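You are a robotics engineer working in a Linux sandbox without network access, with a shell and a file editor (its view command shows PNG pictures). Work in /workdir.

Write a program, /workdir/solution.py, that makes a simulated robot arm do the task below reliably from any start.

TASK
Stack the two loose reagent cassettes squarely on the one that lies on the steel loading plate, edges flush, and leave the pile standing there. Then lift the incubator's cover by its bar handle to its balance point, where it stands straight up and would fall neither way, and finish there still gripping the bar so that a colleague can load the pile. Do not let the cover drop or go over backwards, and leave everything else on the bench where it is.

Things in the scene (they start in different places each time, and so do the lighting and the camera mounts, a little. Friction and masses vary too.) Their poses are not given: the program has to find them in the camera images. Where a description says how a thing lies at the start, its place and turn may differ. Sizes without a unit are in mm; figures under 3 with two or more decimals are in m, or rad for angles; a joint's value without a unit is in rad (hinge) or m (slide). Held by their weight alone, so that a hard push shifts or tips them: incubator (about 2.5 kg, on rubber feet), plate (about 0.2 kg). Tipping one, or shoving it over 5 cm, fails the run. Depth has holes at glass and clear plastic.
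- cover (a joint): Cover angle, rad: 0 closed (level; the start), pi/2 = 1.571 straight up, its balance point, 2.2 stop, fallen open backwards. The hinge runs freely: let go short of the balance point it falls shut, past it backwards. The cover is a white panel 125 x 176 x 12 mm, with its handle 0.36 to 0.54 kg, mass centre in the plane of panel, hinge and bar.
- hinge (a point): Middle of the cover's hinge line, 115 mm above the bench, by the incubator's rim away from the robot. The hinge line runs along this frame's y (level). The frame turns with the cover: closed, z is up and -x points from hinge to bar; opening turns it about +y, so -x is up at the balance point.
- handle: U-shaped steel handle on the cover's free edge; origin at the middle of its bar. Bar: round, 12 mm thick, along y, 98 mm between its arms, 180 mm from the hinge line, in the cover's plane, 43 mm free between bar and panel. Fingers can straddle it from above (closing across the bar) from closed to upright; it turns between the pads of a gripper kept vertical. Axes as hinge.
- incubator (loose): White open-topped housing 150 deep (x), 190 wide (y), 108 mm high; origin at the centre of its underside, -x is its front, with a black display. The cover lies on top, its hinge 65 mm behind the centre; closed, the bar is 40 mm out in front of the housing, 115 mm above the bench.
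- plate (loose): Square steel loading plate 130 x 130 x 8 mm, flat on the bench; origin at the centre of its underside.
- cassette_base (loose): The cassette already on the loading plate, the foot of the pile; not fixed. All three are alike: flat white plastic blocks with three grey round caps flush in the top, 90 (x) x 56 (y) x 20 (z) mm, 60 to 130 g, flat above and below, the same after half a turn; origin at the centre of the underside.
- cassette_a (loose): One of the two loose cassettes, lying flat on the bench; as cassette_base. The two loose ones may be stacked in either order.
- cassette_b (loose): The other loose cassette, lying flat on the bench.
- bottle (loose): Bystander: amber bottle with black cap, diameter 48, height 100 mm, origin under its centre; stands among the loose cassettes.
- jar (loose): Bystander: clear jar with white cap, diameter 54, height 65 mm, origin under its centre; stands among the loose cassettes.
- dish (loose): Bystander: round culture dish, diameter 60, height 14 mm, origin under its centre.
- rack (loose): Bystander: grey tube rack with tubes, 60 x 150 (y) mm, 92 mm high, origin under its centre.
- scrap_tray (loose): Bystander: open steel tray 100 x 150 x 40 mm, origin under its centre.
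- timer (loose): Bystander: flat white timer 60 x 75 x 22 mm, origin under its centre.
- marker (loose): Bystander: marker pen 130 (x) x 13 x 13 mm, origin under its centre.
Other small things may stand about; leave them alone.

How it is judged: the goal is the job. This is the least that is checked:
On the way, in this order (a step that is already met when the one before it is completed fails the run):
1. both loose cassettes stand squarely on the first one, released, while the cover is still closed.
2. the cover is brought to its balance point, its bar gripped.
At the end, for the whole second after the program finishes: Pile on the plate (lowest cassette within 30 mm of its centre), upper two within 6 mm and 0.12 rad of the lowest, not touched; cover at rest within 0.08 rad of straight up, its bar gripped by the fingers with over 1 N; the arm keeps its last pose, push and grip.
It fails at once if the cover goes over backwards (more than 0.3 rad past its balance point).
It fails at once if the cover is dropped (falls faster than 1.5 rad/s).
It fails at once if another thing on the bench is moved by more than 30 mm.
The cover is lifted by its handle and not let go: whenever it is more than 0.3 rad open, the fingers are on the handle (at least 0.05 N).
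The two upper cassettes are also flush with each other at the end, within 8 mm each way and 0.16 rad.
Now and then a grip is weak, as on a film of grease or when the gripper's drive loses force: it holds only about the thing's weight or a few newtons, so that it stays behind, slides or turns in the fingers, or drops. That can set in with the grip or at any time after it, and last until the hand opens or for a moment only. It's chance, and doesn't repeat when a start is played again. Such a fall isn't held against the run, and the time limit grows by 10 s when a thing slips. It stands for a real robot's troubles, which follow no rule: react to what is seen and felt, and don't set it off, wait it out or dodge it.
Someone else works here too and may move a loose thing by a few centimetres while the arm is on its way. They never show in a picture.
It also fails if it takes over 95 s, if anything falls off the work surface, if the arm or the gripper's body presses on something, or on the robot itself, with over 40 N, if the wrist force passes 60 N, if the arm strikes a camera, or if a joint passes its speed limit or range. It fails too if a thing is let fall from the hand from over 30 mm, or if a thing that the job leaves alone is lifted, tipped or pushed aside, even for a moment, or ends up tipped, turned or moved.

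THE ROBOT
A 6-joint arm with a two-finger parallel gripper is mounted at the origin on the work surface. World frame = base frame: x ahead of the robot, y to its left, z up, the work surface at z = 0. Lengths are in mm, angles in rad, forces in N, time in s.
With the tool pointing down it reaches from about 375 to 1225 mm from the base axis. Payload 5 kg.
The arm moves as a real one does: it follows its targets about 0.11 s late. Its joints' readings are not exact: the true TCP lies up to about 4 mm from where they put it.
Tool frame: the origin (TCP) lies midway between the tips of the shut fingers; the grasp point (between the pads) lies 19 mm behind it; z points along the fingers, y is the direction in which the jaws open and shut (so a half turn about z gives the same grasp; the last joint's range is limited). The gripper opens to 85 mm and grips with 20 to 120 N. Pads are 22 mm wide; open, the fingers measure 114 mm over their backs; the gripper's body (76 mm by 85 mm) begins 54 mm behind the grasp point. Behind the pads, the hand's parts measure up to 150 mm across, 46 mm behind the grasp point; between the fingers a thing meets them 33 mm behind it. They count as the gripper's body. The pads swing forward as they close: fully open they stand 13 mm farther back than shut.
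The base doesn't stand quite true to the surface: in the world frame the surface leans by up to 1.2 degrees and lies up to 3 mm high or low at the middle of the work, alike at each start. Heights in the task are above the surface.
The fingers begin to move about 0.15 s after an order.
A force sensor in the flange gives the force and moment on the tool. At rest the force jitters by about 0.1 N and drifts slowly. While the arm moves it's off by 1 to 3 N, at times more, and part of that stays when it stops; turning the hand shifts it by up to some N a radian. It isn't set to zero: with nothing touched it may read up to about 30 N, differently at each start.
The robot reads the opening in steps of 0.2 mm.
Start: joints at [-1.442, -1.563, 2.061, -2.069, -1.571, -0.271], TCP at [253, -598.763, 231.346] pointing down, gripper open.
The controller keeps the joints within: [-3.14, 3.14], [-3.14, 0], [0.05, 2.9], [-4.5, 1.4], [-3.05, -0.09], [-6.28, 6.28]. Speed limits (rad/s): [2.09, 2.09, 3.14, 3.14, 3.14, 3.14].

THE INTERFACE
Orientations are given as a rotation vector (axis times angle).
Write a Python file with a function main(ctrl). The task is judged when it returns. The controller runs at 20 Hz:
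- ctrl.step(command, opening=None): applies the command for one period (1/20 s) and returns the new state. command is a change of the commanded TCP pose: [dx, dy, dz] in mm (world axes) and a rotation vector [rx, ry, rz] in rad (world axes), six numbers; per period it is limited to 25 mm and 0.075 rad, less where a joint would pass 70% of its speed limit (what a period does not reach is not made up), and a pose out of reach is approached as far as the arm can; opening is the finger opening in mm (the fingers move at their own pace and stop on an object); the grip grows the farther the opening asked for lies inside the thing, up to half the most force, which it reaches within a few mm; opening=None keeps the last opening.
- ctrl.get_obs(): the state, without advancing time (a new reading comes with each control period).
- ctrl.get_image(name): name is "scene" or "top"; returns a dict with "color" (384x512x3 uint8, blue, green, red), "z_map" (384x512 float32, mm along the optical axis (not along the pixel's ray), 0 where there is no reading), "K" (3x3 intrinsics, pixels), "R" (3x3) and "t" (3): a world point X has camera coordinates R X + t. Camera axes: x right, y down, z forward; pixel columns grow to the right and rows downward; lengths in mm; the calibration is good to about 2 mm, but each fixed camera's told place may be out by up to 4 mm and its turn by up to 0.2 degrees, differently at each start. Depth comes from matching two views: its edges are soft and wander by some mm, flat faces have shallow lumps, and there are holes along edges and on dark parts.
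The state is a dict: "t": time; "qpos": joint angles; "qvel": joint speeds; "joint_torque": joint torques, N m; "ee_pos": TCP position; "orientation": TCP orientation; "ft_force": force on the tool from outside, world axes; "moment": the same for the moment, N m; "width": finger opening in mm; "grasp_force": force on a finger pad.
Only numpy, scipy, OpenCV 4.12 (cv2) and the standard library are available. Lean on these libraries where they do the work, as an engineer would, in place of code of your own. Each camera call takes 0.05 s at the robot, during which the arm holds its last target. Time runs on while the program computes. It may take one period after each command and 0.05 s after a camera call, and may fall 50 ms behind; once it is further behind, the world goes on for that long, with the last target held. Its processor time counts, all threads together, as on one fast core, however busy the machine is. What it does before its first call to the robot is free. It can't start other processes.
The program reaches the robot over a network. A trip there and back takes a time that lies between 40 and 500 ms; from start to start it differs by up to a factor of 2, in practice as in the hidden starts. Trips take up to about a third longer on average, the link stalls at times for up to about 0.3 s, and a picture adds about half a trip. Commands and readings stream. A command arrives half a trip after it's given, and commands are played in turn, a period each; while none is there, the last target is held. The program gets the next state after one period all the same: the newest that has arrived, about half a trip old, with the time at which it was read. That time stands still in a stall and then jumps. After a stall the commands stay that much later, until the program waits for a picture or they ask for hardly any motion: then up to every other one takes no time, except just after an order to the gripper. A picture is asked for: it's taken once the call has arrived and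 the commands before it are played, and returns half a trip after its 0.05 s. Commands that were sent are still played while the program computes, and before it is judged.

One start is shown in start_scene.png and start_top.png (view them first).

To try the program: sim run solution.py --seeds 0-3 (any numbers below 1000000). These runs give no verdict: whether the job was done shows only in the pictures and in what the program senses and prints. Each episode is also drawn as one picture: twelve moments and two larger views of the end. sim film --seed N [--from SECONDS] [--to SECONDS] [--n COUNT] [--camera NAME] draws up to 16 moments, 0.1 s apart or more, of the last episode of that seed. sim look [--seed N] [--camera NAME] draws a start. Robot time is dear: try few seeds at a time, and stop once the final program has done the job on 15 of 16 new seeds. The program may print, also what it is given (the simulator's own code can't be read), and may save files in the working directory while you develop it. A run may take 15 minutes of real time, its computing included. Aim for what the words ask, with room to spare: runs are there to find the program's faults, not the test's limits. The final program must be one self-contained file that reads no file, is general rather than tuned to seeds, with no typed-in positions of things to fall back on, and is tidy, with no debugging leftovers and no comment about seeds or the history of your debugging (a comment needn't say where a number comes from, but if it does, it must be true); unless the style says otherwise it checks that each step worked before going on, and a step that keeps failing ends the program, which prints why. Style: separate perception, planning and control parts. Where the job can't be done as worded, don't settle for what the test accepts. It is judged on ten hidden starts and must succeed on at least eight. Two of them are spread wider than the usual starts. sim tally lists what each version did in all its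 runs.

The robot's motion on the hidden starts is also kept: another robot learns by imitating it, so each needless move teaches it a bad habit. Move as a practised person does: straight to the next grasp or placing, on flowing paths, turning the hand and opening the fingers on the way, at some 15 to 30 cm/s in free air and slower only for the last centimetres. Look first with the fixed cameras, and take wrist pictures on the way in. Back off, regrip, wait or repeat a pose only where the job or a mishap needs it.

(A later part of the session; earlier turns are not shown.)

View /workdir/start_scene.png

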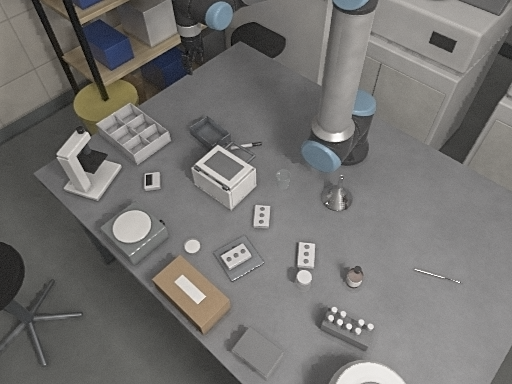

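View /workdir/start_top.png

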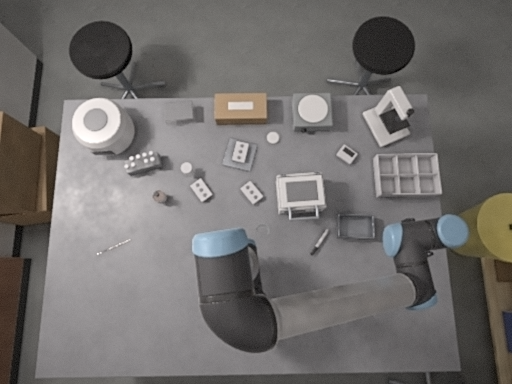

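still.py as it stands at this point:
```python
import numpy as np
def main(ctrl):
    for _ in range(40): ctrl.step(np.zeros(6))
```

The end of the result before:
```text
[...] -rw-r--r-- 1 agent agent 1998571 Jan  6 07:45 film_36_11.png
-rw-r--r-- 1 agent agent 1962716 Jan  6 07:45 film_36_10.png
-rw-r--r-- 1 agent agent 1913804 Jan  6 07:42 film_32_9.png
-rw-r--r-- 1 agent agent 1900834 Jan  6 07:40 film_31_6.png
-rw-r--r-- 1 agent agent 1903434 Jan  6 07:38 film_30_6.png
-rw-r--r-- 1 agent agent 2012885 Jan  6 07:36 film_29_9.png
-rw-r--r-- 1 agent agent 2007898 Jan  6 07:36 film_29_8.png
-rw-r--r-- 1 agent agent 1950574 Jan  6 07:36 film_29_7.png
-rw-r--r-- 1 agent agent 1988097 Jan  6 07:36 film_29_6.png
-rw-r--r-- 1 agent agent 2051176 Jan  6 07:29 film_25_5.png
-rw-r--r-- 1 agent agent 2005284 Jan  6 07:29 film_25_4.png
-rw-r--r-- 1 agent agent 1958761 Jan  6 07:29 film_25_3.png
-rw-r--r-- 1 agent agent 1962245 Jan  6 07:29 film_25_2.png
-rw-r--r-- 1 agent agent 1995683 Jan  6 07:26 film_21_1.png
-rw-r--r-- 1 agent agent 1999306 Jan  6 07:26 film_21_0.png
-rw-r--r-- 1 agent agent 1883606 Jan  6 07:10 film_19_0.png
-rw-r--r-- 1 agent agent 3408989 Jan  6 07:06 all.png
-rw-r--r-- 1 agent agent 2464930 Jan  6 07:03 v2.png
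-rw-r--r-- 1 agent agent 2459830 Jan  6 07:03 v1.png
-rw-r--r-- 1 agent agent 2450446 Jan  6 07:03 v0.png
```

```bash
cd /workdir && cat > still.py <<'E'
import numpy as np
def main(ctrl):
    for _ in range(500): ctrl.step(np.zeros(6))
E
sim run still.py --seeds 22; sim tally still.py | tail -2
cat > t10.py <<'E'
import pickle,sys,glob,cv2,numpy as np
rows=[]
for i in sys.argv[1:]:
    f=glob.glob(f'data/r_*{i}.pkl')[0]
    log=pickle.load(open(f,'rb'))
    ims=[e for e in log if e[0]=='img' and e[1]=='scene']
    a,b=ims[0][2]['color'],ims[-1][2]['color']
    def hp(x):
        g=np.log(cv2.cvtColor(x,cv2.COLOR_BGR2GRAY).astype(np.float32)+10); return cv2.GaussianBlur(g,(0,0),.7)-cv2.GaussianBlur(g,(0,0),3)
    d=np.clip(128+400*(hp(b)-hp(a)),0,255).astype(np.uint8)
    rows.append(cv2.resize(np.hstack([a,cv2.cvtColor(d,cv2.COLOR_GRAY2BGR)]),None,fx=2,fy=2,interpolation=cv2.INTER_CUBIC))
cv2.imwrite('pics/z.png',np.vstack(rows))
E
python3 t10.py 136492 044500
```

View /workdir/pics/z.png

```text
seed 22: ran (26.4 s)
  peaks (forces smoothed over 0.04 s; joint_speed as a share of its limit): {'wrist_N': 0.03, 'joint_speed': 0.0}
seed 22 drawn, picture: /workdir/pics/film_49_22.png
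1 run
version 16, still.py: 1 runs, on seeds 22; peak wrist force 0 N, highest fall 0 mm, largest shift of a thing to be left alone 0 mm
version 17, still.py as it stands: 1 runs, on seeds 22; peak wrist force 0 N, highest fall 0 mm, largest shift of a thing to be left alone 0 mm
```

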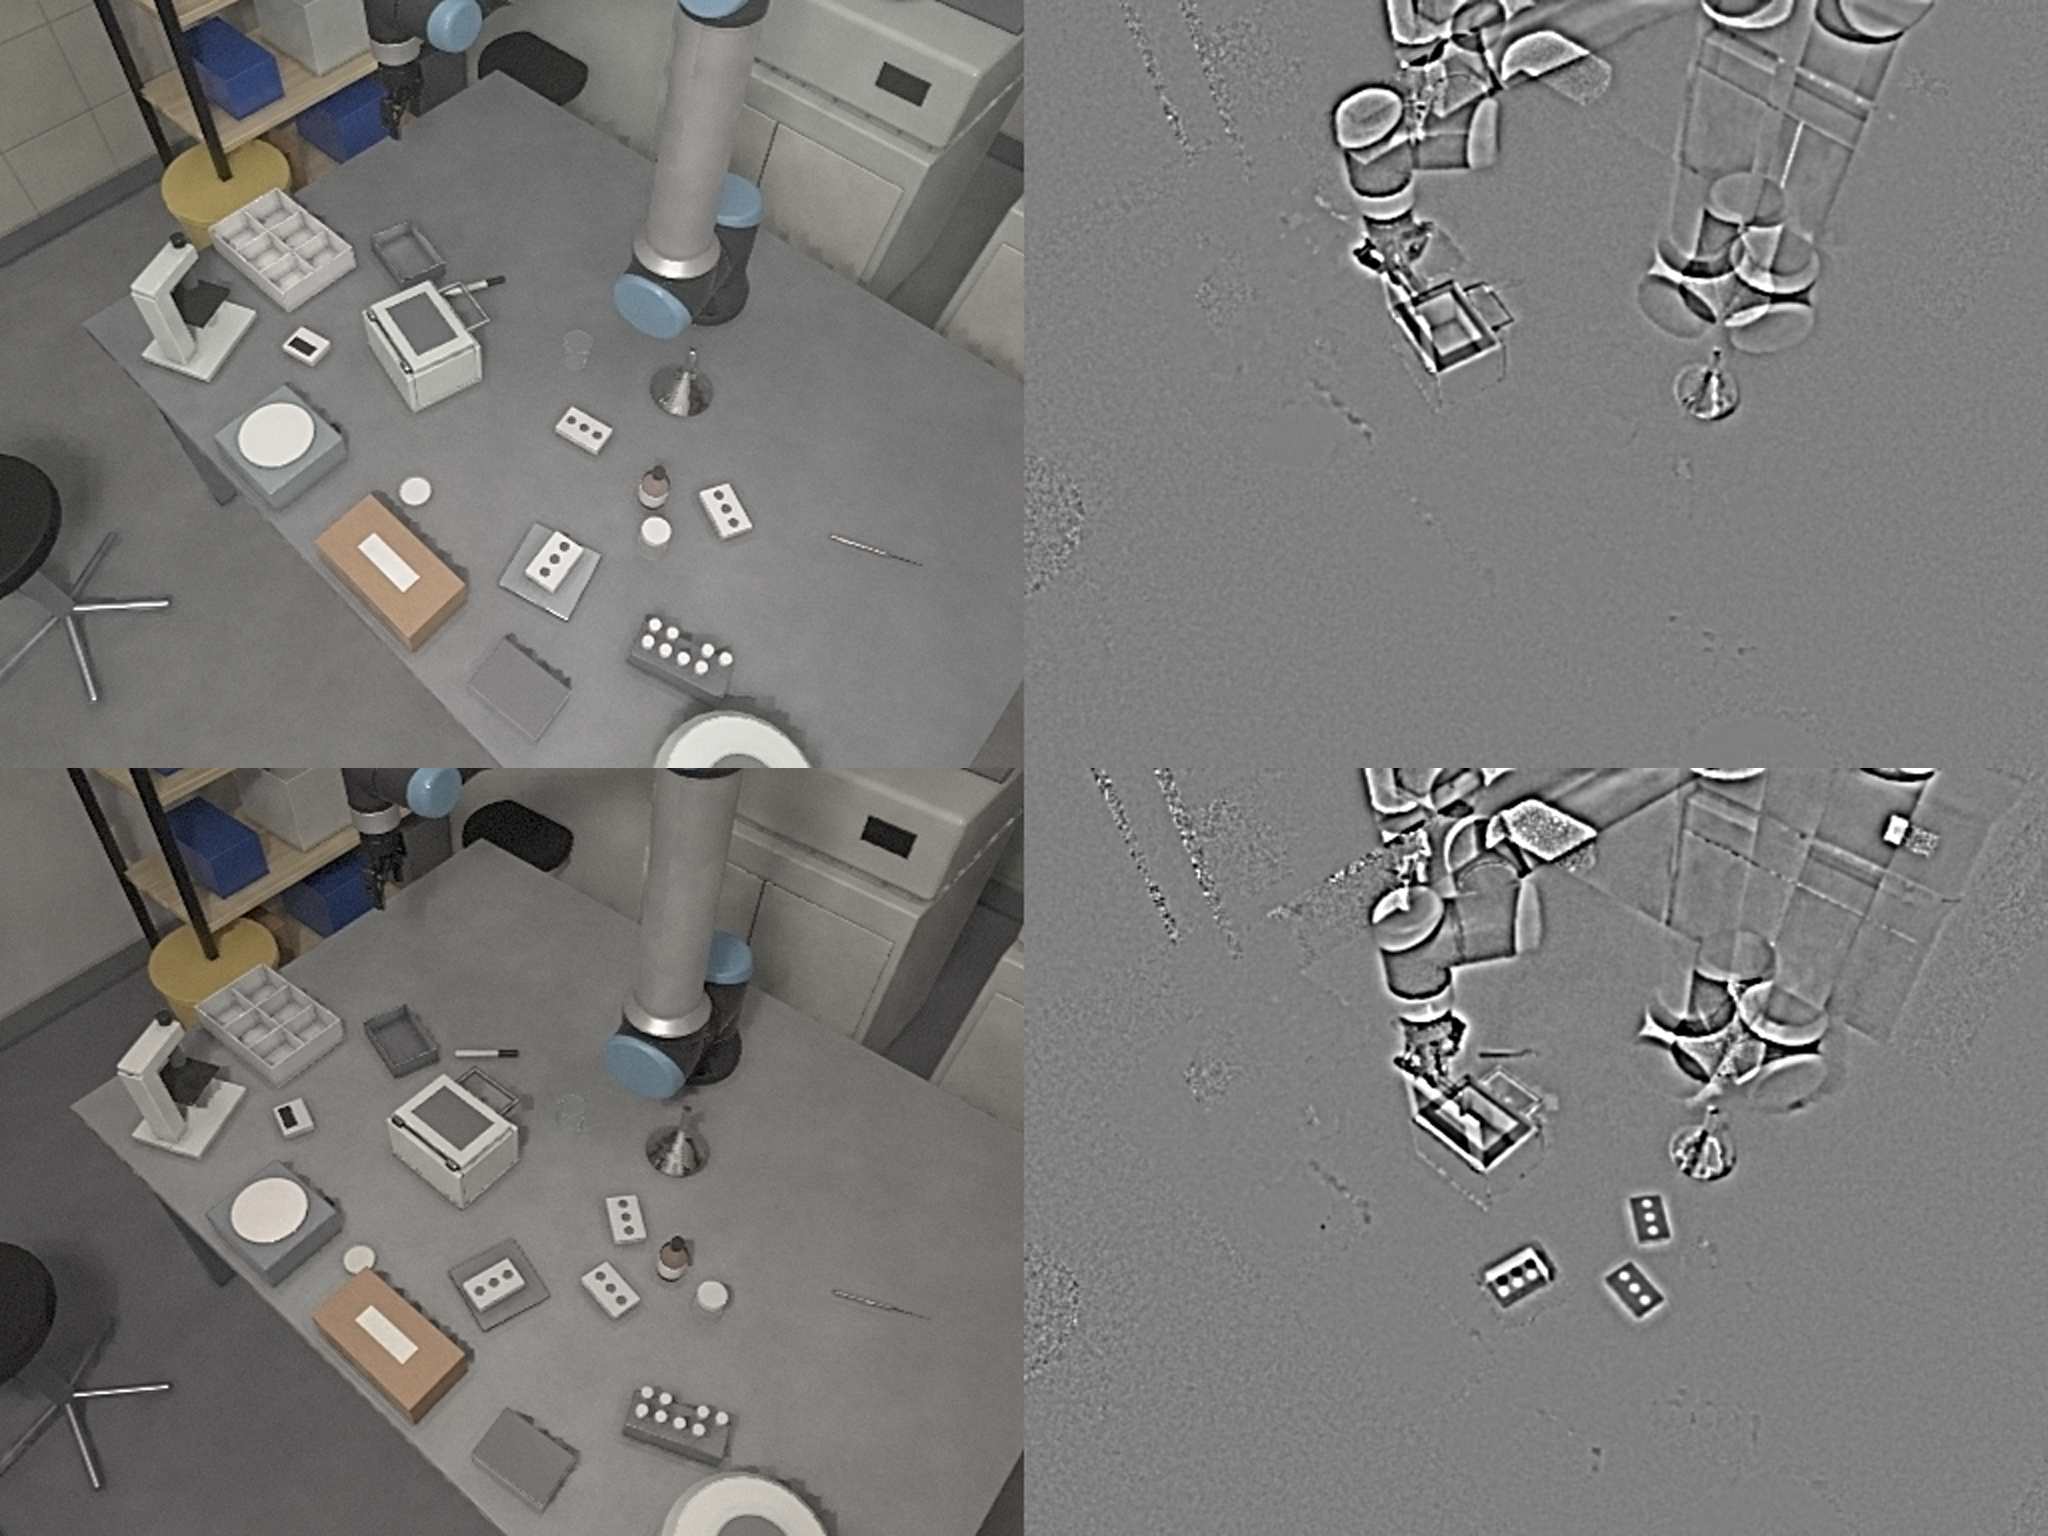

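```bash
cd /workdir && cat > t11.py <<'E'
import pickle,sys,glob,cv2,numpy as np
rows=[]
for i in sys.argv[1:]:
    f=glob.glob(f'data/r_*{i}.pkl')[0]
    log=pickle.load(open(f,'rb'))
    ims=[e for e in log if e[0]=='img' and e[1]=='scene']
    im=ims[0][2]; 
    r=[]
    for e in (ims[:7]+[ims[-1]]*8)[:7]+[ims[-1]]:
        c=e[2]['color'][150:230,315:375]; c=cv2.resize(c,None,fx=4,fy=4,interpolation=cv2.INTER_CUBIC)
        cv2.putText(c,f"{e[3]['t']:.1f} q0={e[3]['qpos'][0]:.2f}",(3,310),0,.6,(0,255,255),1); r.append(c)
    rows.append(np.hstack(r))
    z=im['z_map']; v,u=np.mgrid[170:212,325:360]; d=z[v,u]; ok=d>0
    P=(np.c_[(u[ok]-im['K'][0,2])/im['K'][0,0]*d[ok],(v[ok]-im['K'][1,2])/im['K'][1,1]*d[ok],d[ok]]-im['t'])@im['R']
    print(i,np.median(P[P[:,2]>15],0),P[:,2].max())
cv2.imwrite('pics/z.png',np.vstack(rows))
E
python3 t11.py 136492 044500 507026 507509
```

View /workdir/pics/z.png

```text
136492 [240.50648277 137.38686102  33.7798524 ] 117.41742062451111
044500 [245.91565637 135.11519189  33.63527503] 112.0929422277763
507026 [238.64421455 127.02518791  33.26819961] 119.74023202928214
507509 [246.48139987 133.38910221  38.40122123] 182.6599988843239
```

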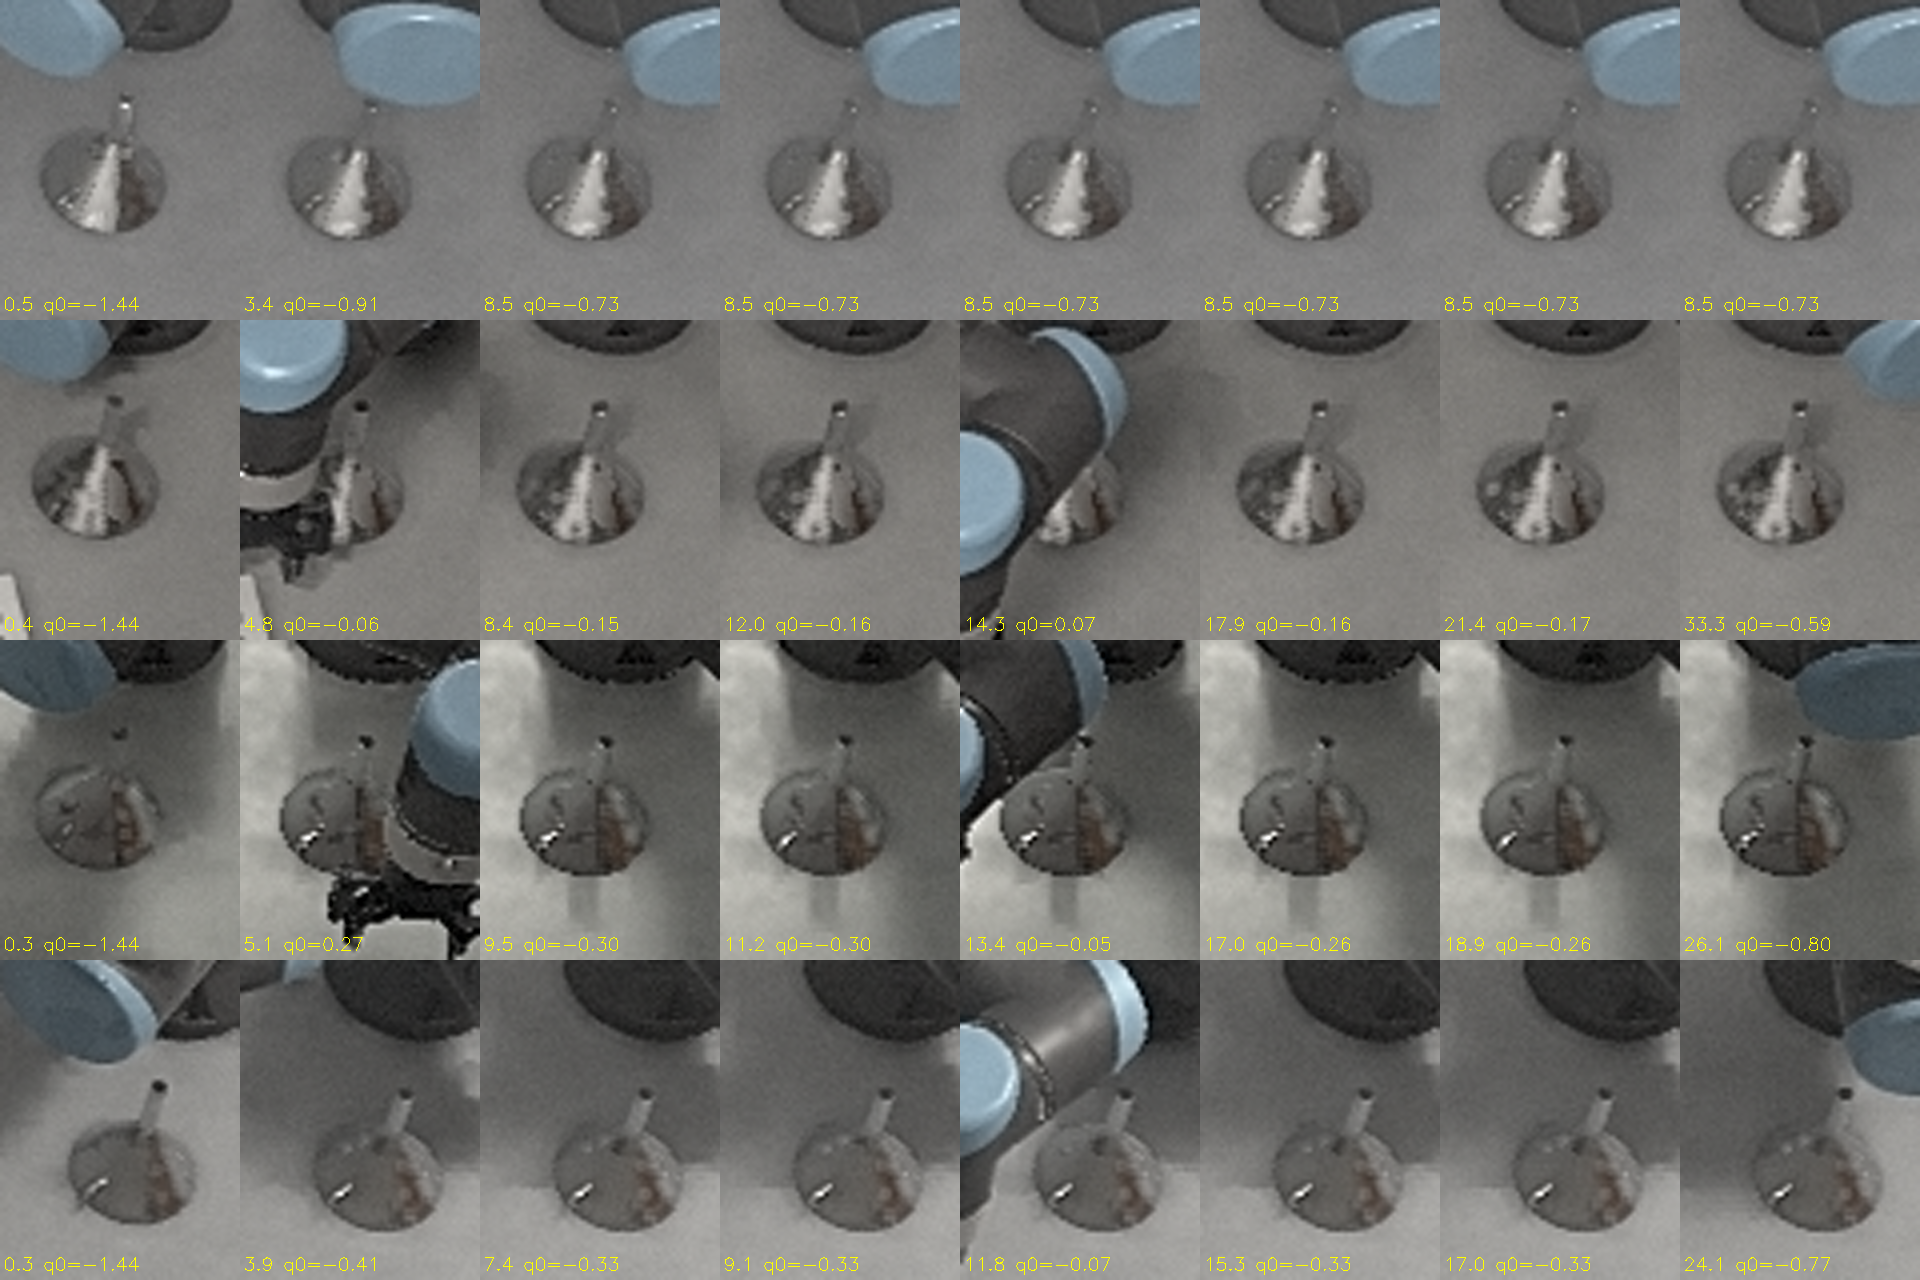

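```bash
cd /workdir && cat > t12.py <<'E'
import pickle,sys,glob,cv2,numpy as np
np.set_printoptions(precision=2,suppress=True,linewidth=200)
tiles=[]
for f in sorted(glob.glob('data/r_*.pkl')):
    log=pickle.load(open(f,'rb'))
    ims=[e for e in log if e[0]=='img' and e[1]=='scene']
    top=[e for e in log if e[0]=='img' and e[1]=='top']
    st=[e[3] for e in log if e[0]=='step']
    if not st: continue
    q=np.array([s['qpos'] for s in st]); v=np.array([s['qvel'] for s in st])
    k=np.argmax(q[:,0]>-1.15)
    im=ims[0][2]
    p=im['K']@(im['R']@[243,133,40]+im['t']); u,w=(p[:2]/p[2]).astype(int)
    a,b=(cv2.resize(e[2]['color'][w-32:w+22,u-22:u+22],None,fx=3,fy=3,interpolation=cv2.INTER_CUBIC) for e in (ims[0],ims[-1]))
    t=np.hstack([a,b]); cv2.putText(t,f[-10:-4],(3,14),0,.5,(0,255,255),1); tiles.append(t)
    print(f[-10:-4],'q',q[k,:3],'v0',v[k,0].round(2),'q0 range',q[k:,0].min().round(2),q[:,0].max().round(2))
while len(tiles)%7: tiles.append(tiles[0]*0)
cv2.imwrite('pics/z.png',np.vstack([np.hstack(tiles[i:i+7]) for i in range(0,len(tiles),7)]))
E
python3 t12.py
```

View /workdir/pics/z.png

View /workdir/pics/film_31_6.png

```text
401334 q [-1.13 -1.77  2.24] v0 0.58 q0 range -1.13 0.09
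370009 q [-1.14 -1.83  2.38] v0 0.34 q0 range -1.14 0.3
370182 q [-1.15 -1.83  2.32] v0 0.41 q0 range -1.15 0.5
472498 q [-1.15 -1.84  2.34] v0 0.37 q0 range -1.15 0.58
472500 q [-1.14 -1.84  2.38] v0 0.42 q0 range -1.14 0.58
472565 q [-1.14 -1.78  2.32] v0 0.34 q0 range -1.14 0.56
472597 q [-1.15 -1.82  2.39] v0 0.41 q0 range -1.15 0.17
919415 q [-1.14 -1.86  2.38] v0 0.41 q0 range -1.14 -0.07
919467 q [-1.13 -1.86  2.37] v0 0.42 q0 range -1.13 0.24
919655 q [-1.15 -1.83  2.37] v0 0.39 q0 range -1.15 0.33
919818 q [-1.15 -1.86  2.37] v0 0.4 q0 range -1.15 0.52
506984 q [-1.13 -1.83  2.31] v0 0.4 q0 range -1.13 0.51
507026 q [-1.14 -1.76  2.3 ] v0 0.36 q0 range -1.14 0.27
507397 q [-1.15 -1.83  2.34] v0 0.37 q0 range -1.15 0.38
507509 q [-1.14 -1.82  2.37] v0 0.4 q0 range -1.14 -0.07
596922 q [-1.14 -1.86  2.38] v0 0.43 q0 range -1.14 0.24
597026 q [-1.13 -1.83  2.34] v0 0.4 q0 range -1.13 0.38
732303 q [-1.14 -1.82  2.29] v0 0.42 q0 range -1.14 -0.11
732369 q [-1.14 -1.88  2.41] v0 0.4 q0 range -1.14 0.34
732457 q [-1.14 -1.86  2.35] v0 0.41 q0 range -1.14 0.27
732562 q [-1.14 -1.83  2.34] v0 0.4 q0 range -1.14 0.31
862656 q [-1.14 -1.82  2.42] v0 0.37 q0 range -1.14 0.24
862985 q [-1.1  -1.86  2.36] v0 0.29 q0 range -1.1 0.29
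044500 q [-1.13 -1.83  2.35] v0 0.39 q0 range -1.13 0.07
044796 q [-1.15 -1.83  2.38] v0 0.39 q0 range -1.15 0.37
136492 q [-1.13 -1.79  2.34] v0 0.41 q0 range -1.13 -0.73
```

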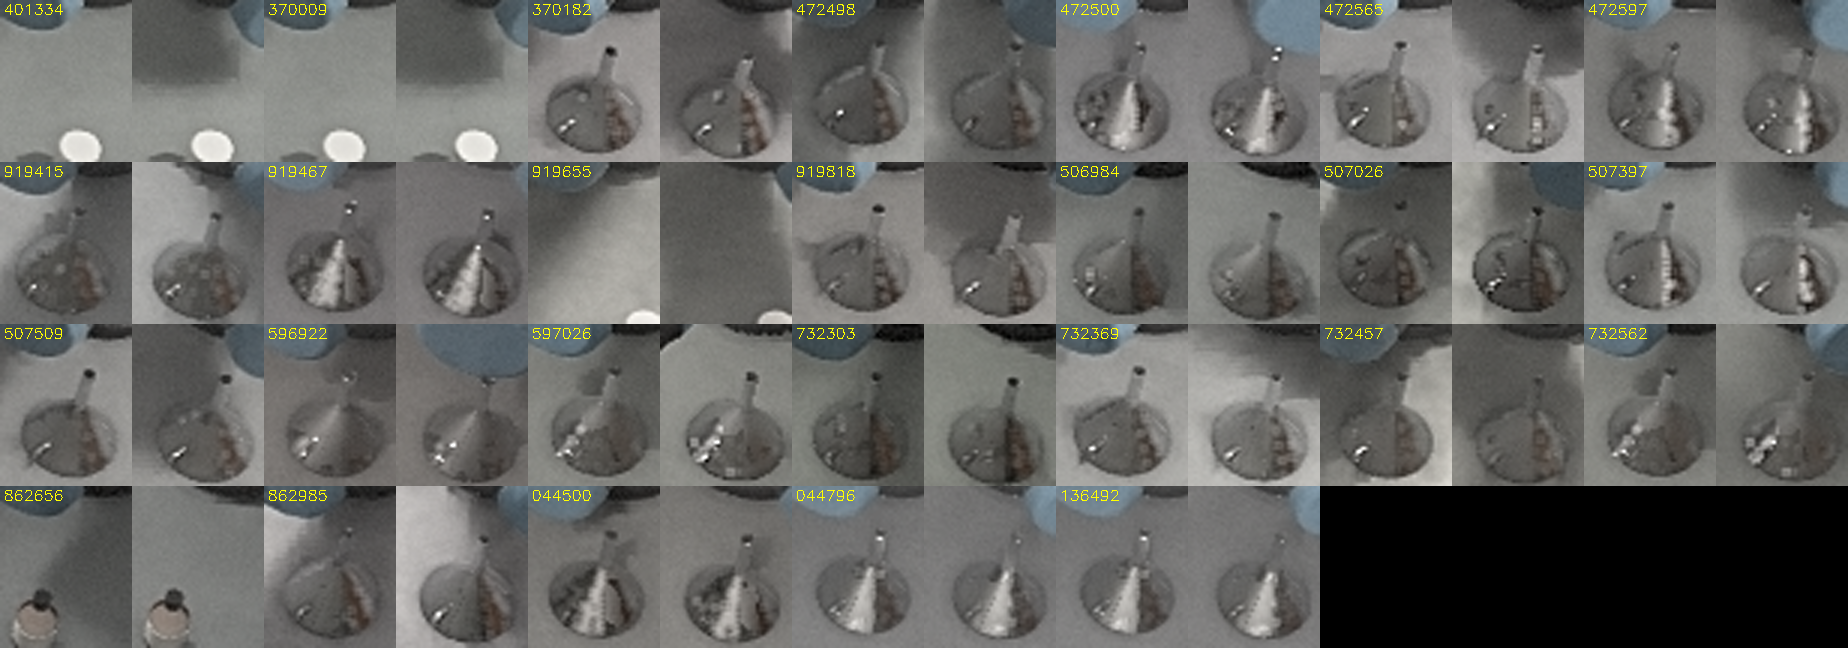

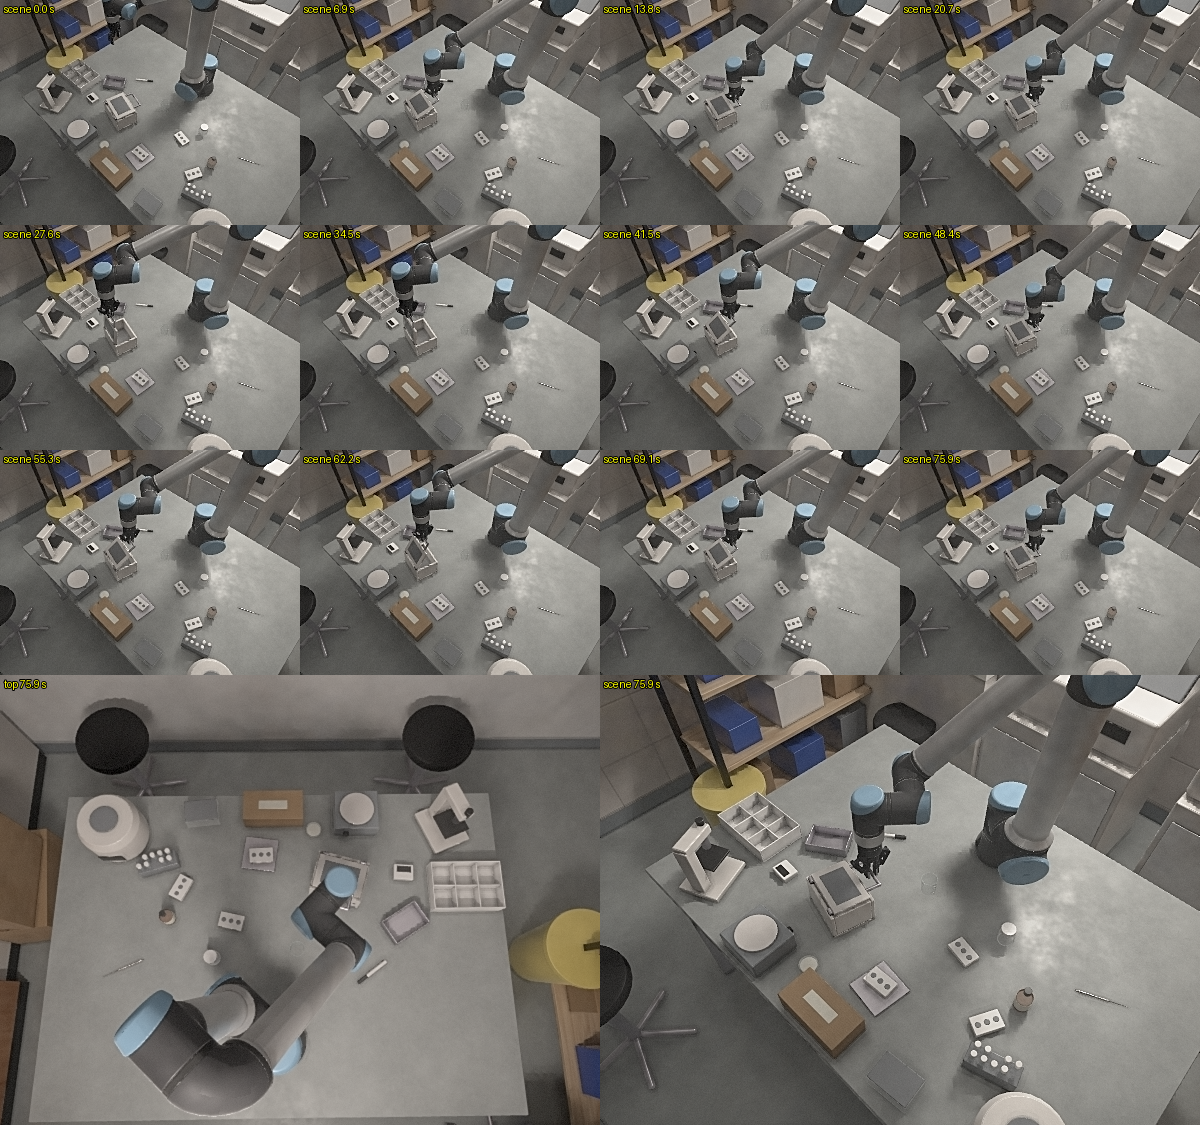

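```bash
cd /workdir && cat > sweep_t.py <<'E'
import numpy as np, pickle
def main(ctrl):
    ims=[ctrl.get_image('scene'),ctrl.get_image('top')]
    s=ctrl.get_obs(); p=np.array(s['ee_pos']); r0=np.hypot(*p[:2]); z0=p[2]
    b0=np.arctan2(p[1],p[0]); q0=b0-np.arcsin(174/r0); L=[]
    def go(q,r,z):
        nonlocal p,s
        b=q+np.arcsin(174/r); n=np.array([r*np.cos(b),r*np.sin(b),z]); s=ctrl.step(np.r_[n-p,0,0,0]); p=n; L.append(s)
    n=int(np.hypot(R-r0,Z-z0)/10)+1
    for u in np.sin(np.linspace(0,np.pi/2,n+1)[1:])**2: go(q0,r0+u*(R-r0),z0+u*(Z-z0))
    q=q0; v=0
    while q<-0.85:
        v=min(v+0.06,W if q>-1.32 else max(.3,min(W,1.3))) if v<W else max(v-.06,W if q>-1.32 else .3); q+=v*.05; go(q,R,Z)
    while v>0: v-=.06; q+=max(v,0)*.05; go(q,R,Z)
    ims+=[ctrl.get_image('scene'),ctrl.get_image('top')]
    pickle.dump((ims,L),open(f'data/s_{NAME}.pkl','wb'))
    print([s['qpos'][:3].round(2) for s in L if s['qpos'][0]>-1.1][0])
E
mk(){ (cat sweep_t.py; echo "NAME,R,Z,W='$1',$2,$3,$4") > sw_$1.py; sim run sw_$1.py --seeds 22 | grep -v drawn; sim tally sw_$1.py | tail -1; }
mk far 950 330 0.3; mk slow 650 260 0.08; mk fast 560 260 0.8
```

```text
seed 22: ran (6.52 s)
  peaks (forces smoothed over 0.04 s; joint_speed as a share of its limit): {'wrist_N': 1.72, 'joint_speed': 0.22}
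  printed:
    [-1.09 -1.14  1.35]
1 run
version 18, sw_far.py as it stands: 1 runs, on seeds 22; peak wrist force 2 N, highest fall 0 mm, largest shift of a thing to be left alone 9 mm
seed 22: ran (9.11 s)
  peaks (forces smoothed over 0.04 s; joint_speed as a share of its limit): {'wrist_N': 2.26, 'joint_speed': 0.14}
  printed:
    [-1.1  -1.59  2.03]
1 run
version 19, sw_slow.py as it stands: 1 runs, on seeds 22; peak wrist force 2 N, highest fall 0 mm, largest shift of a thing to be left alone 6 mm
seed 22: ran (4.67 s)
  peaks (forces smoothed over 0.04 s; joint_speed as a share of its limit): {'wrist_N': 2.09, 'joint_speed': 0.38}
  printed:
    [-1.09 -1.75  2.17]
1 run
version 20, sw_fast.py as it stands: 1 runs, on seeds 22; peak wrist force 2 N, highest fall 0 mm, largest shift of a thing to be left alone 11 mm
```

```bash
cd /workdir && cat > t13.py <<'E'
import pickle,sys,glob,cv2,numpy as np
np.set_printoptions(precision=2,suppress=True,linewidth=200)
rows=[]
for n in sys.argv[1:]:
    ims,L=pickle.load(open(f'data/s_{n}.pkl','rb')); r=[]
    for im in (ims[0],ims[2],ims[1],ims[3]):
        g=np.arange(-90,90,.5); X,Y=np.meshgrid(243+g,133-g); P=np.dstack([X,Y,X*0])
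        p=(P@im['R'].T+im['t'])@im['K'].T; p=(p[...,:2]/p[...,2:]).astype(np.float32)
        t=cv2.remap(im['color'],p,None,cv2.INTER_CUBIC); cv2.circle(t,(180,180),100,(0,255,0),1); r.append(t)
    rows.append(np.hstack(r))
    q=np.array([s['qpos'] for s in L]); T=np.array([s['joint_torque'] for s in L])
    k=(q[:,0]>-1.35)&(q[:,0]<-.9); print(n,np.c_[q[k,0],T[k,0]][::max(1,k.sum()//25)].T)
cv2.imwrite('pics/z.png',np.vstack(rows))
E
python3 t13.py slow far fast; sim film --seed 22 --from 1.4 --to 2.9 --n 16 --camera scene
```

View /workdir/pics/z.png

```text
slow [[-1.35 -1.29 -1.27 -1.26 -1.24 -1.23 -1.21 -1.19 -1.18 -1.16 -1.15 -1.13 -1.11 -1.1  -1.08 -1.06 -1.05 -1.04 -1.04 -1.02 -1.   -0.99 -0.97 -0.96 -0.94 -0.92 -0.91]
 [ 0.65 -6.38  0.11  0.25  0.32  0.39  0.33  0.37  0.39  0.37  0.42  0.36  0.43  0.43  0.48  0.45  0.51  0.46  0.46  5.6   0.68  0.54  0.58  0.58  0.59  0.59  0.62]]
far [[-1.35 -1.33 -1.32 -1.3  -1.29 -1.27 -1.26 -1.25 -1.23 -1.21 -1.2  -1.19 -1.17 -1.16 -1.14 -1.12 -1.11 -1.09 -1.08 -1.07 -1.05 -1.03 -1.02 -1.   -0.99 -0.97 -0.96 -0.94 -0.93 -0.91]
 [ 0.05  0.07  0.07  0.16  0.17  0.2   0.27  0.24  0.28  0.41  0.42  0.41  0.44  0.46  0.45  0.42  0.49  0.51  0.58  0.58  0.6   0.7   0.71  0.72  0.75  0.8   0.8   0.85  0.86  0.89]]
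fast [[-1.35 -1.32 -1.3  -1.26 -1.23 -1.19 -1.16 -1.12 -1.09 -1.03 -0.99 -0.95 -0.91]
 [ 9.55  9.6   9.81 10.03  9.79  7.09  4.75  3.23  2.66  2.36  2.27  2.31  1.62]]
picture: /workdir/pics/part_1_22.png
```

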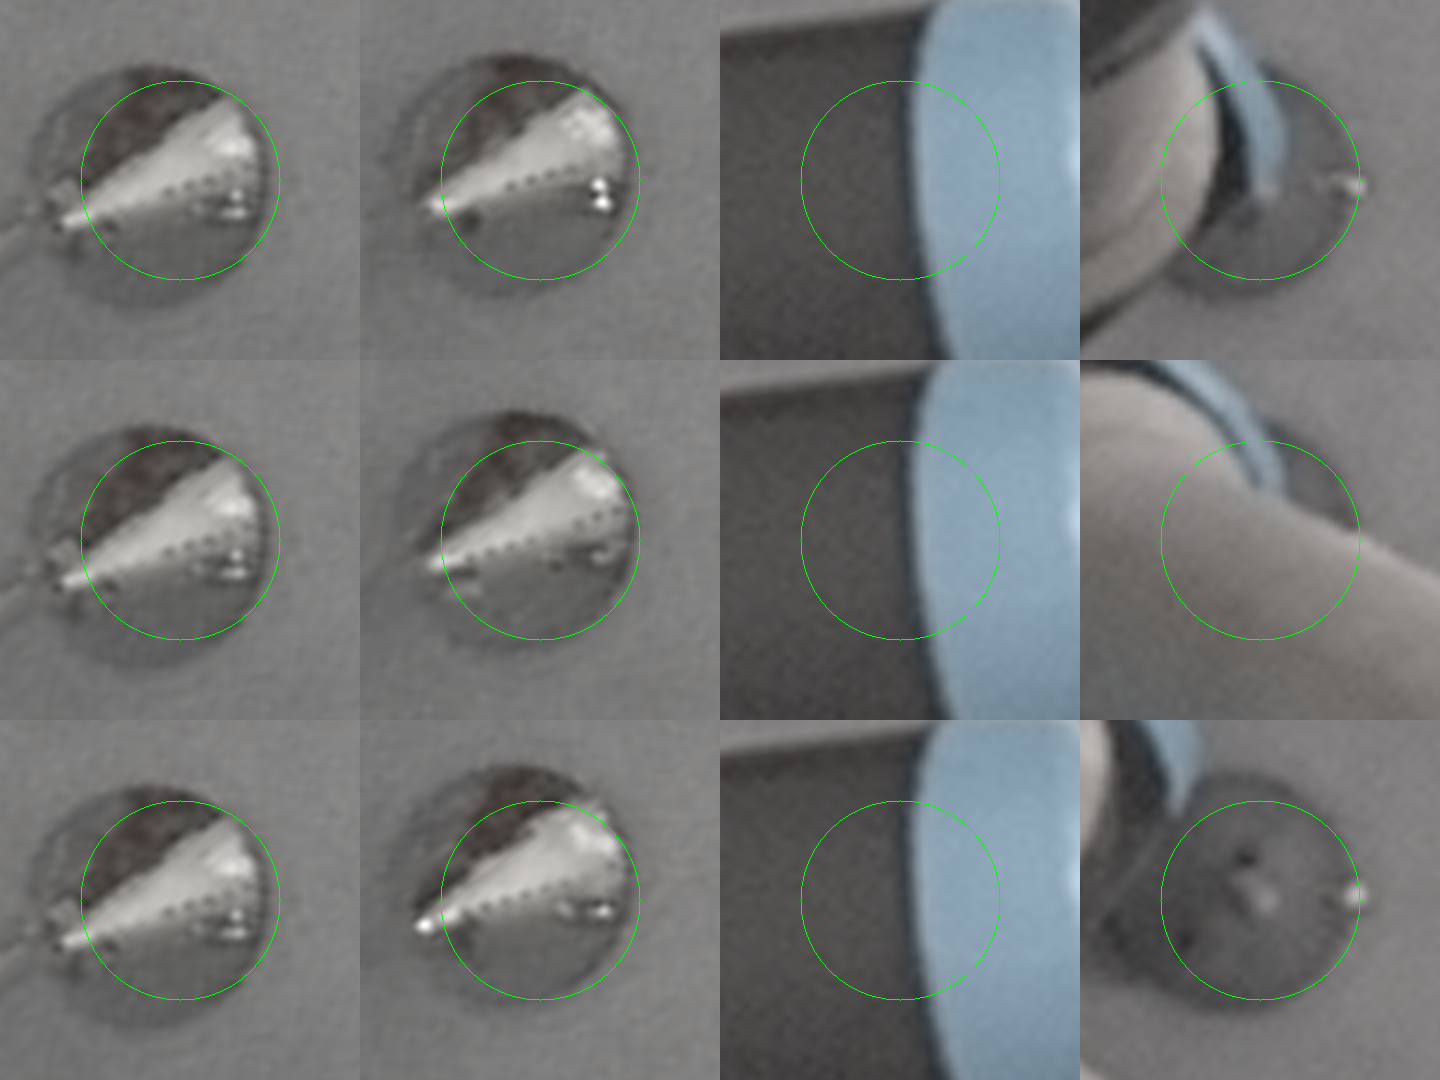

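```bash
cd /workdir && cat > sw_step.py <<'E'
import numpy as np, pickle
def main(ctrl):
    s=ctrl.get_obs(); p=np.array(s['ee_pos']); r=np.hypot(*p[:2]); z=p[2]
    q=np.arctan2(p[1],p[0])-np.arcsin(174/r); out=[]
    def go(q):
        nonlocal p,s
        b=q+np.arcsin(174/r); n=np.array([r*np.cos(b),r*np.sin(b),z]); s=ctrl.step(np.r_[n-p,0,0,0]); p=n
    def pic():
        im=ctrl.get_image('scene'); out.append((ctrl.get_obs()['qpos'][0],{k:im[k] for k in('color','K','R','t','z_map')}))
    pic()
    for u in np.sin(np.linspace(0,np.pi/2,14))**2: go(q+u*(-1.27-q))
    q=-1.27
    for _ in range(17):
        pic()
        for _ in range(6): q+=.02/6; go(q)
    pic()
    pickle.dump(out,open('data/s_step.pkl','wb'))
E
sim run sw_step.py --seeds 10 | grep -v drawn; sim tally sw_step.py | tail -1
cat > t14.py <<'E'
import pickle,cv2,numpy as np
out=pickle.load(open('data/s_step.pkl','rb')); T=[]
im=out[0][1]; p=im['K']@(im['R']@[235,130,50]+im['t']); u,w=(p[:2]/p[2]).astype(int)
for q,im in out:
    t=cv2.resize(im['color'][w-40:w+28,u-22:u+24],None,fx=6,fy=6,interpolation=cv2.INTER_CUBIC)
    for k in range(0,420,60): cv2.line(t,(k,0),(k,420),(0,120,0),1); cv2.line(t,(0,k),(420,k),(0,120,0),1)
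    cv2.putText(t,f'{q:.3f}',(3,400),0,.7,(0,255,255),2); T.append(t)
while len(T)%7: T.append(T[0]*0)
cv2.imwrite('pics/z.png',np.vstack([np.hstack(T[i:i+7]) for i in range(0,len(T),7)]))
E
python3 t14.py
```

View /workdir/pics/z.png

```text
seed 10: ran (11.12 s)
  peaks (forces smoothed over 0.04 s; joint_speed as a share of its limit): {'wrist_N': 1.57, 'joint_speed': 0.18}
1 run
version 21, sw_step.py as it stands: 1 runs, on seeds 10; peak wrist force 2 N, highest fall 0 mm, largest shift of a thing to be left alone 6 mm
```

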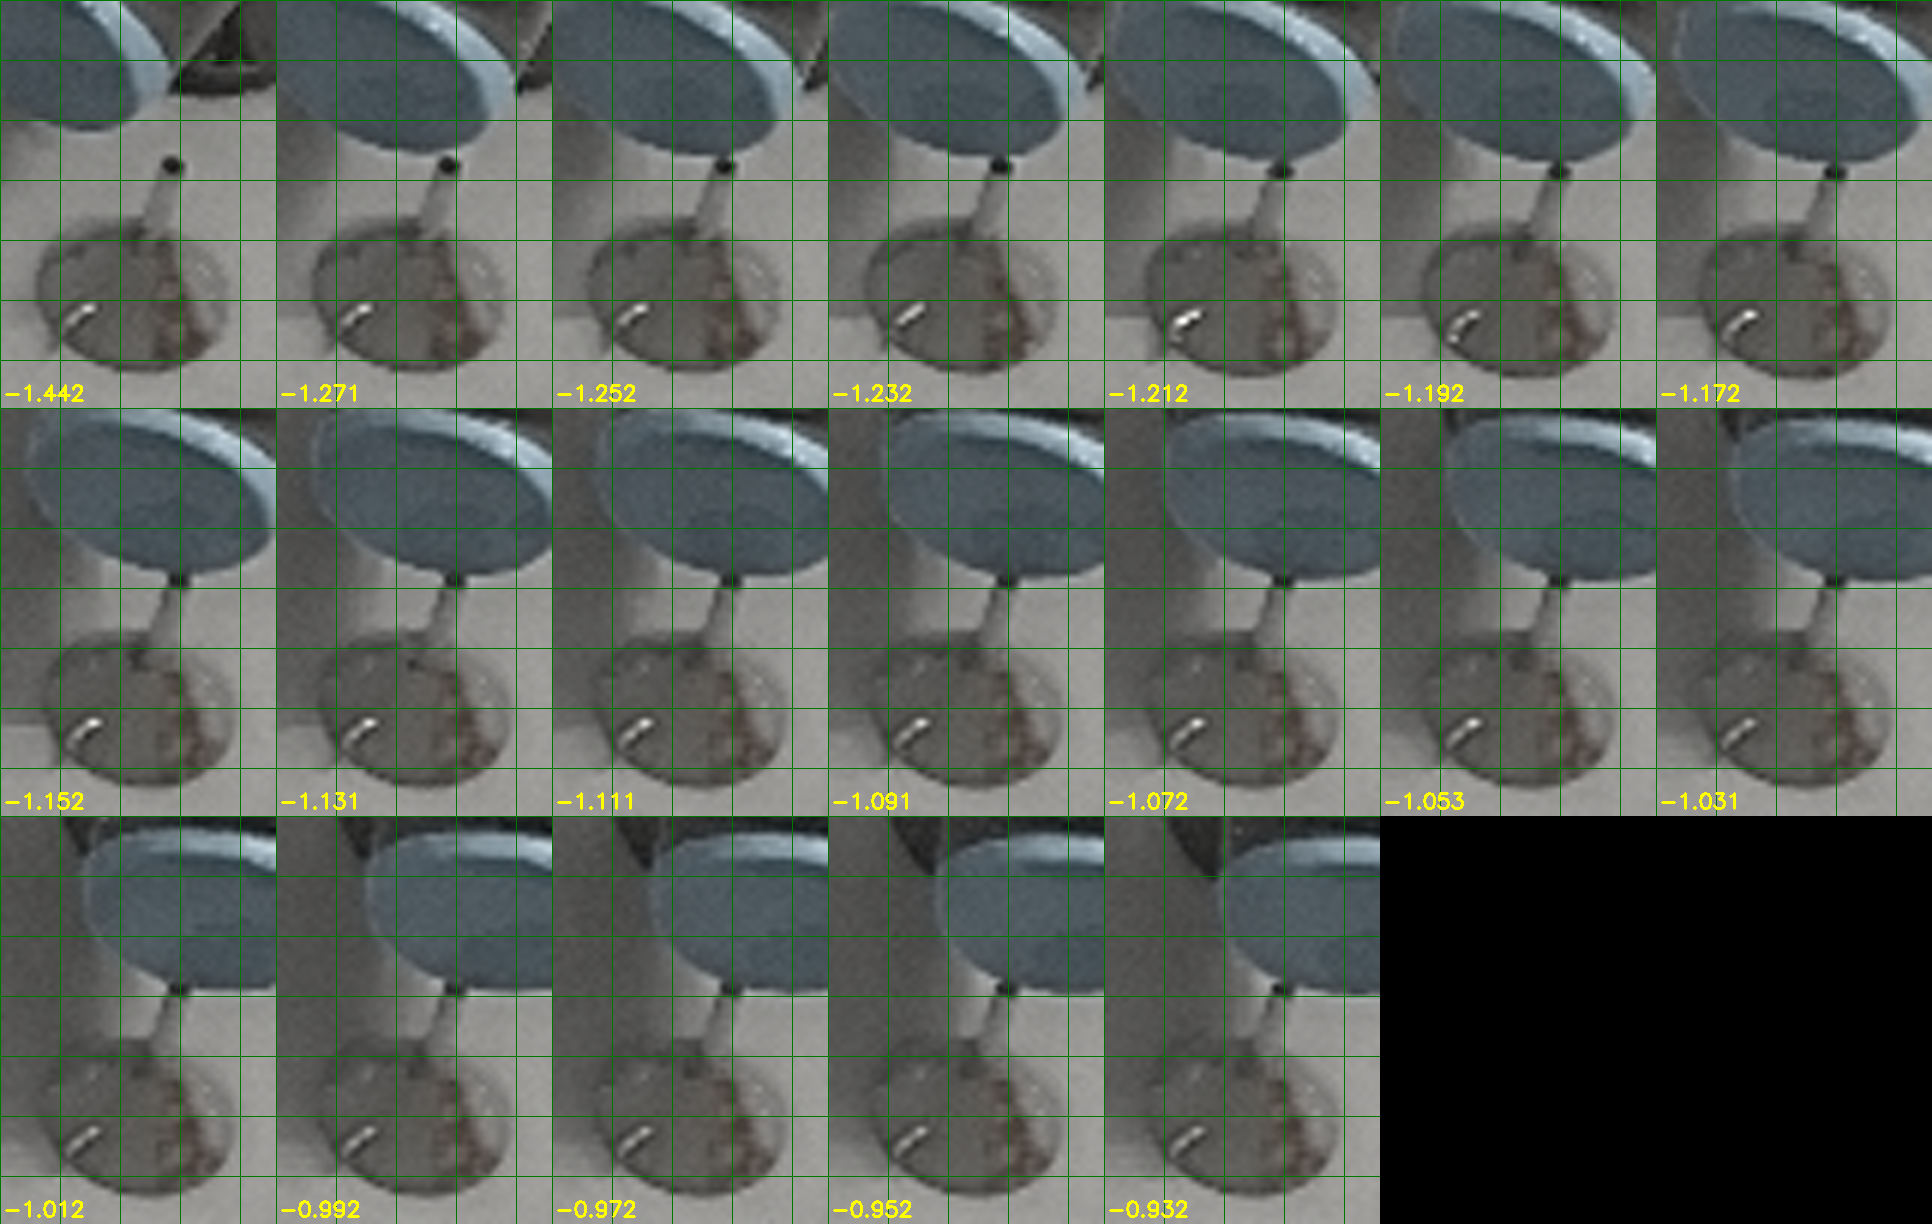

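```bash
cd /workdir && cat > sweep_t.py <<'E'
import numpy as np, pickle
def main(ctrl):
    ims=[ctrl.get_image('scene')]
    s=ctrl.get_obs(); p=np.array(s['ee_pos']); r0=np.hypot(*p[:2]); z0=p[2]
    b0=np.arctan2(p[1],p[0]); q0=b0-np.arcsin(174/r0); L=[]
    def go(q,r,z):
        nonlocal p,s
        b=q+np.arcsin(174/r); n=np.array([r*np.cos(b),r*np.sin(b),z]); s=ctrl.step(np.r_[n-p,0,0,0]); p=n; L.append(s)
    n=int(np.hypot(R-r0,Z-z0)/10)+10
    for u in np.sin(np.linspace(0,np.pi/2,n+1)[1:])**2: go(q0+u*(-1.29-q0),r0+u*(R-r0),z0+u*(Z-z0))
    q=-1.29; v=W
    while q<-0.8:
        if q>-1.15: v=min(v+.05,.35)
        q+=v*.05; go(q,R,Z)
    while v>0: v-=.06; q+=max(v,0)*.05; go(q,R,Z)
    ims+=[ctrl.get_image('scene')]
    pickle.dump((ims,L),open(f'data/s_{NAME}.pkl','wb'))
    print([s['qpos'][:3].round(2) for s in L if s['qpos'][0]>-1.22][0])
E
mk(){ (cat sweep_t.py; echo "NAME,R,Z,W='$1',$2,$3,$4") > sw_$1.py; sim run sw_$1.py --seeds 10 | grep -v drawn; sim tally sw_$1.py | tail -1; }
mk near 300 560 0.08; mk out 1100 260 0.08
```

```text
seed 10: ran (7.97 s)
  peaks (forces smoothed over 0.04 s; joint_speed as a share of its limit): {'wrist_N': 2.0, 'joint_speed': 0.2}
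  printed:
    [-1.22 -2.3   1.92]
1 run
version 22, sw_near.py as it stands: 1 runs, on seeds 10; peak wrist force 2 N, highest fall 0 mm, largest shift of a thing to be left alone 33 mm
seed 10: ran (7.84 s)
  peaks (forces smoothed over 0.04 s; joint_speed as a share of its limit): {'wrist_N': 2.96, 'joint_speed': 0.19}
  printed:
    [-1.22 -0.85  1.02]
1 run
version 23, sw_out.py as it stands: 1 runs, on seeds 10; peak wrist force 3 N, highest fall 0 mm, largest shift of a thing to be left alone 11 mm
```

```bash
cd /workdir && mk(){ (cat sweep_t.py; echo "NAME,R,Z,W='$1',$2,$3,$4") > sw_$1.py; sim run sw_$1.py --seeds 10 | grep '\['; sim tally sw_$1.py | tail -1 | sed 's/.*largest/largest/'; }
for R in 520 740 840 950; do mk r$R $R 260 0.08; done
cat > t15.py <<'E'
import pickle,sys,cv2,numpy as np
np.set_printoptions(precision=2,suppress=True,linewidth=200)
T=[]
for n in sys.argv[1:]:
    ims,L=pickle.load(open(f'data/s_{n}.pkl','rb')); P=[]
    for im in (ims[0],ims[-1]):
        g=np.arange(-45,45,.25); X,Y=np.meshgrid(235+g,132-g); W=np.dstack([X,Y,X*0+118])
        p=(W@im['R'].T+im['t'])@im['K'].T; p=(p[...,:2]/p[...,2:]).astype(np.float32)
        t=cv2.remap(im['color'],p,None,cv2.INTER_CUBIC); G=cv2.cvtColor(t,6).astype(np.float32)
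        D=cv2.GaussianBlur(G,(0,0),10)-cv2.GaussianBlur(G,(0,0),25); D[:110]=D[-110:]=D[:,:110]=D[:,-80:]=0; r,c=np.unravel_index(D.argmin(),D.shape)
        P.append(W[r,c,:2]); cv2.circle(t,(int(c),int(r)),4,(0,255,0),1); T.append(t)
    q=[s['qpos'] for s in L if s['qpos'][0]>-1.22][0]
    print(n,q[1].round(2),P[0],P[1]-P[0],np.linalg.norm(P[1]-P[0]).round(1))
cv2.imwrite('pics/z.png',np.vstack([np.hstack(T[0::2]),np.hstack(T[1::2])]))
E
python3 t15.py r520 r740 r840 r950 out
```

```text
    [-1.21 -1.83  2.23]
largest shift of a thing to be left alone 9 mm
    [-1.22 -1.44  1.87]
largest shift of a thing to be left alone 6 mm
    [-1.22 -1.28  1.68]
largest shift of a thing to be left alone 8 mm
    [-1.22 -1.11  1.43]
largest shift of a thing to be left alone 9 mm
r520 -1.83 [222.5 129.5] [ 2.   11.25] 11.4
r740 -1.44 [222.5 129.5] [1.5  7.25] 7.4
r840 -1.28 [222.5 129.5] [2.  8.5] 8.7
r950 -1.11 [222.5 129.5] [2.5  9.25] 9.6
out -0.85 [222.5 129.5] [ 4.25 11.  ] 11.8
```

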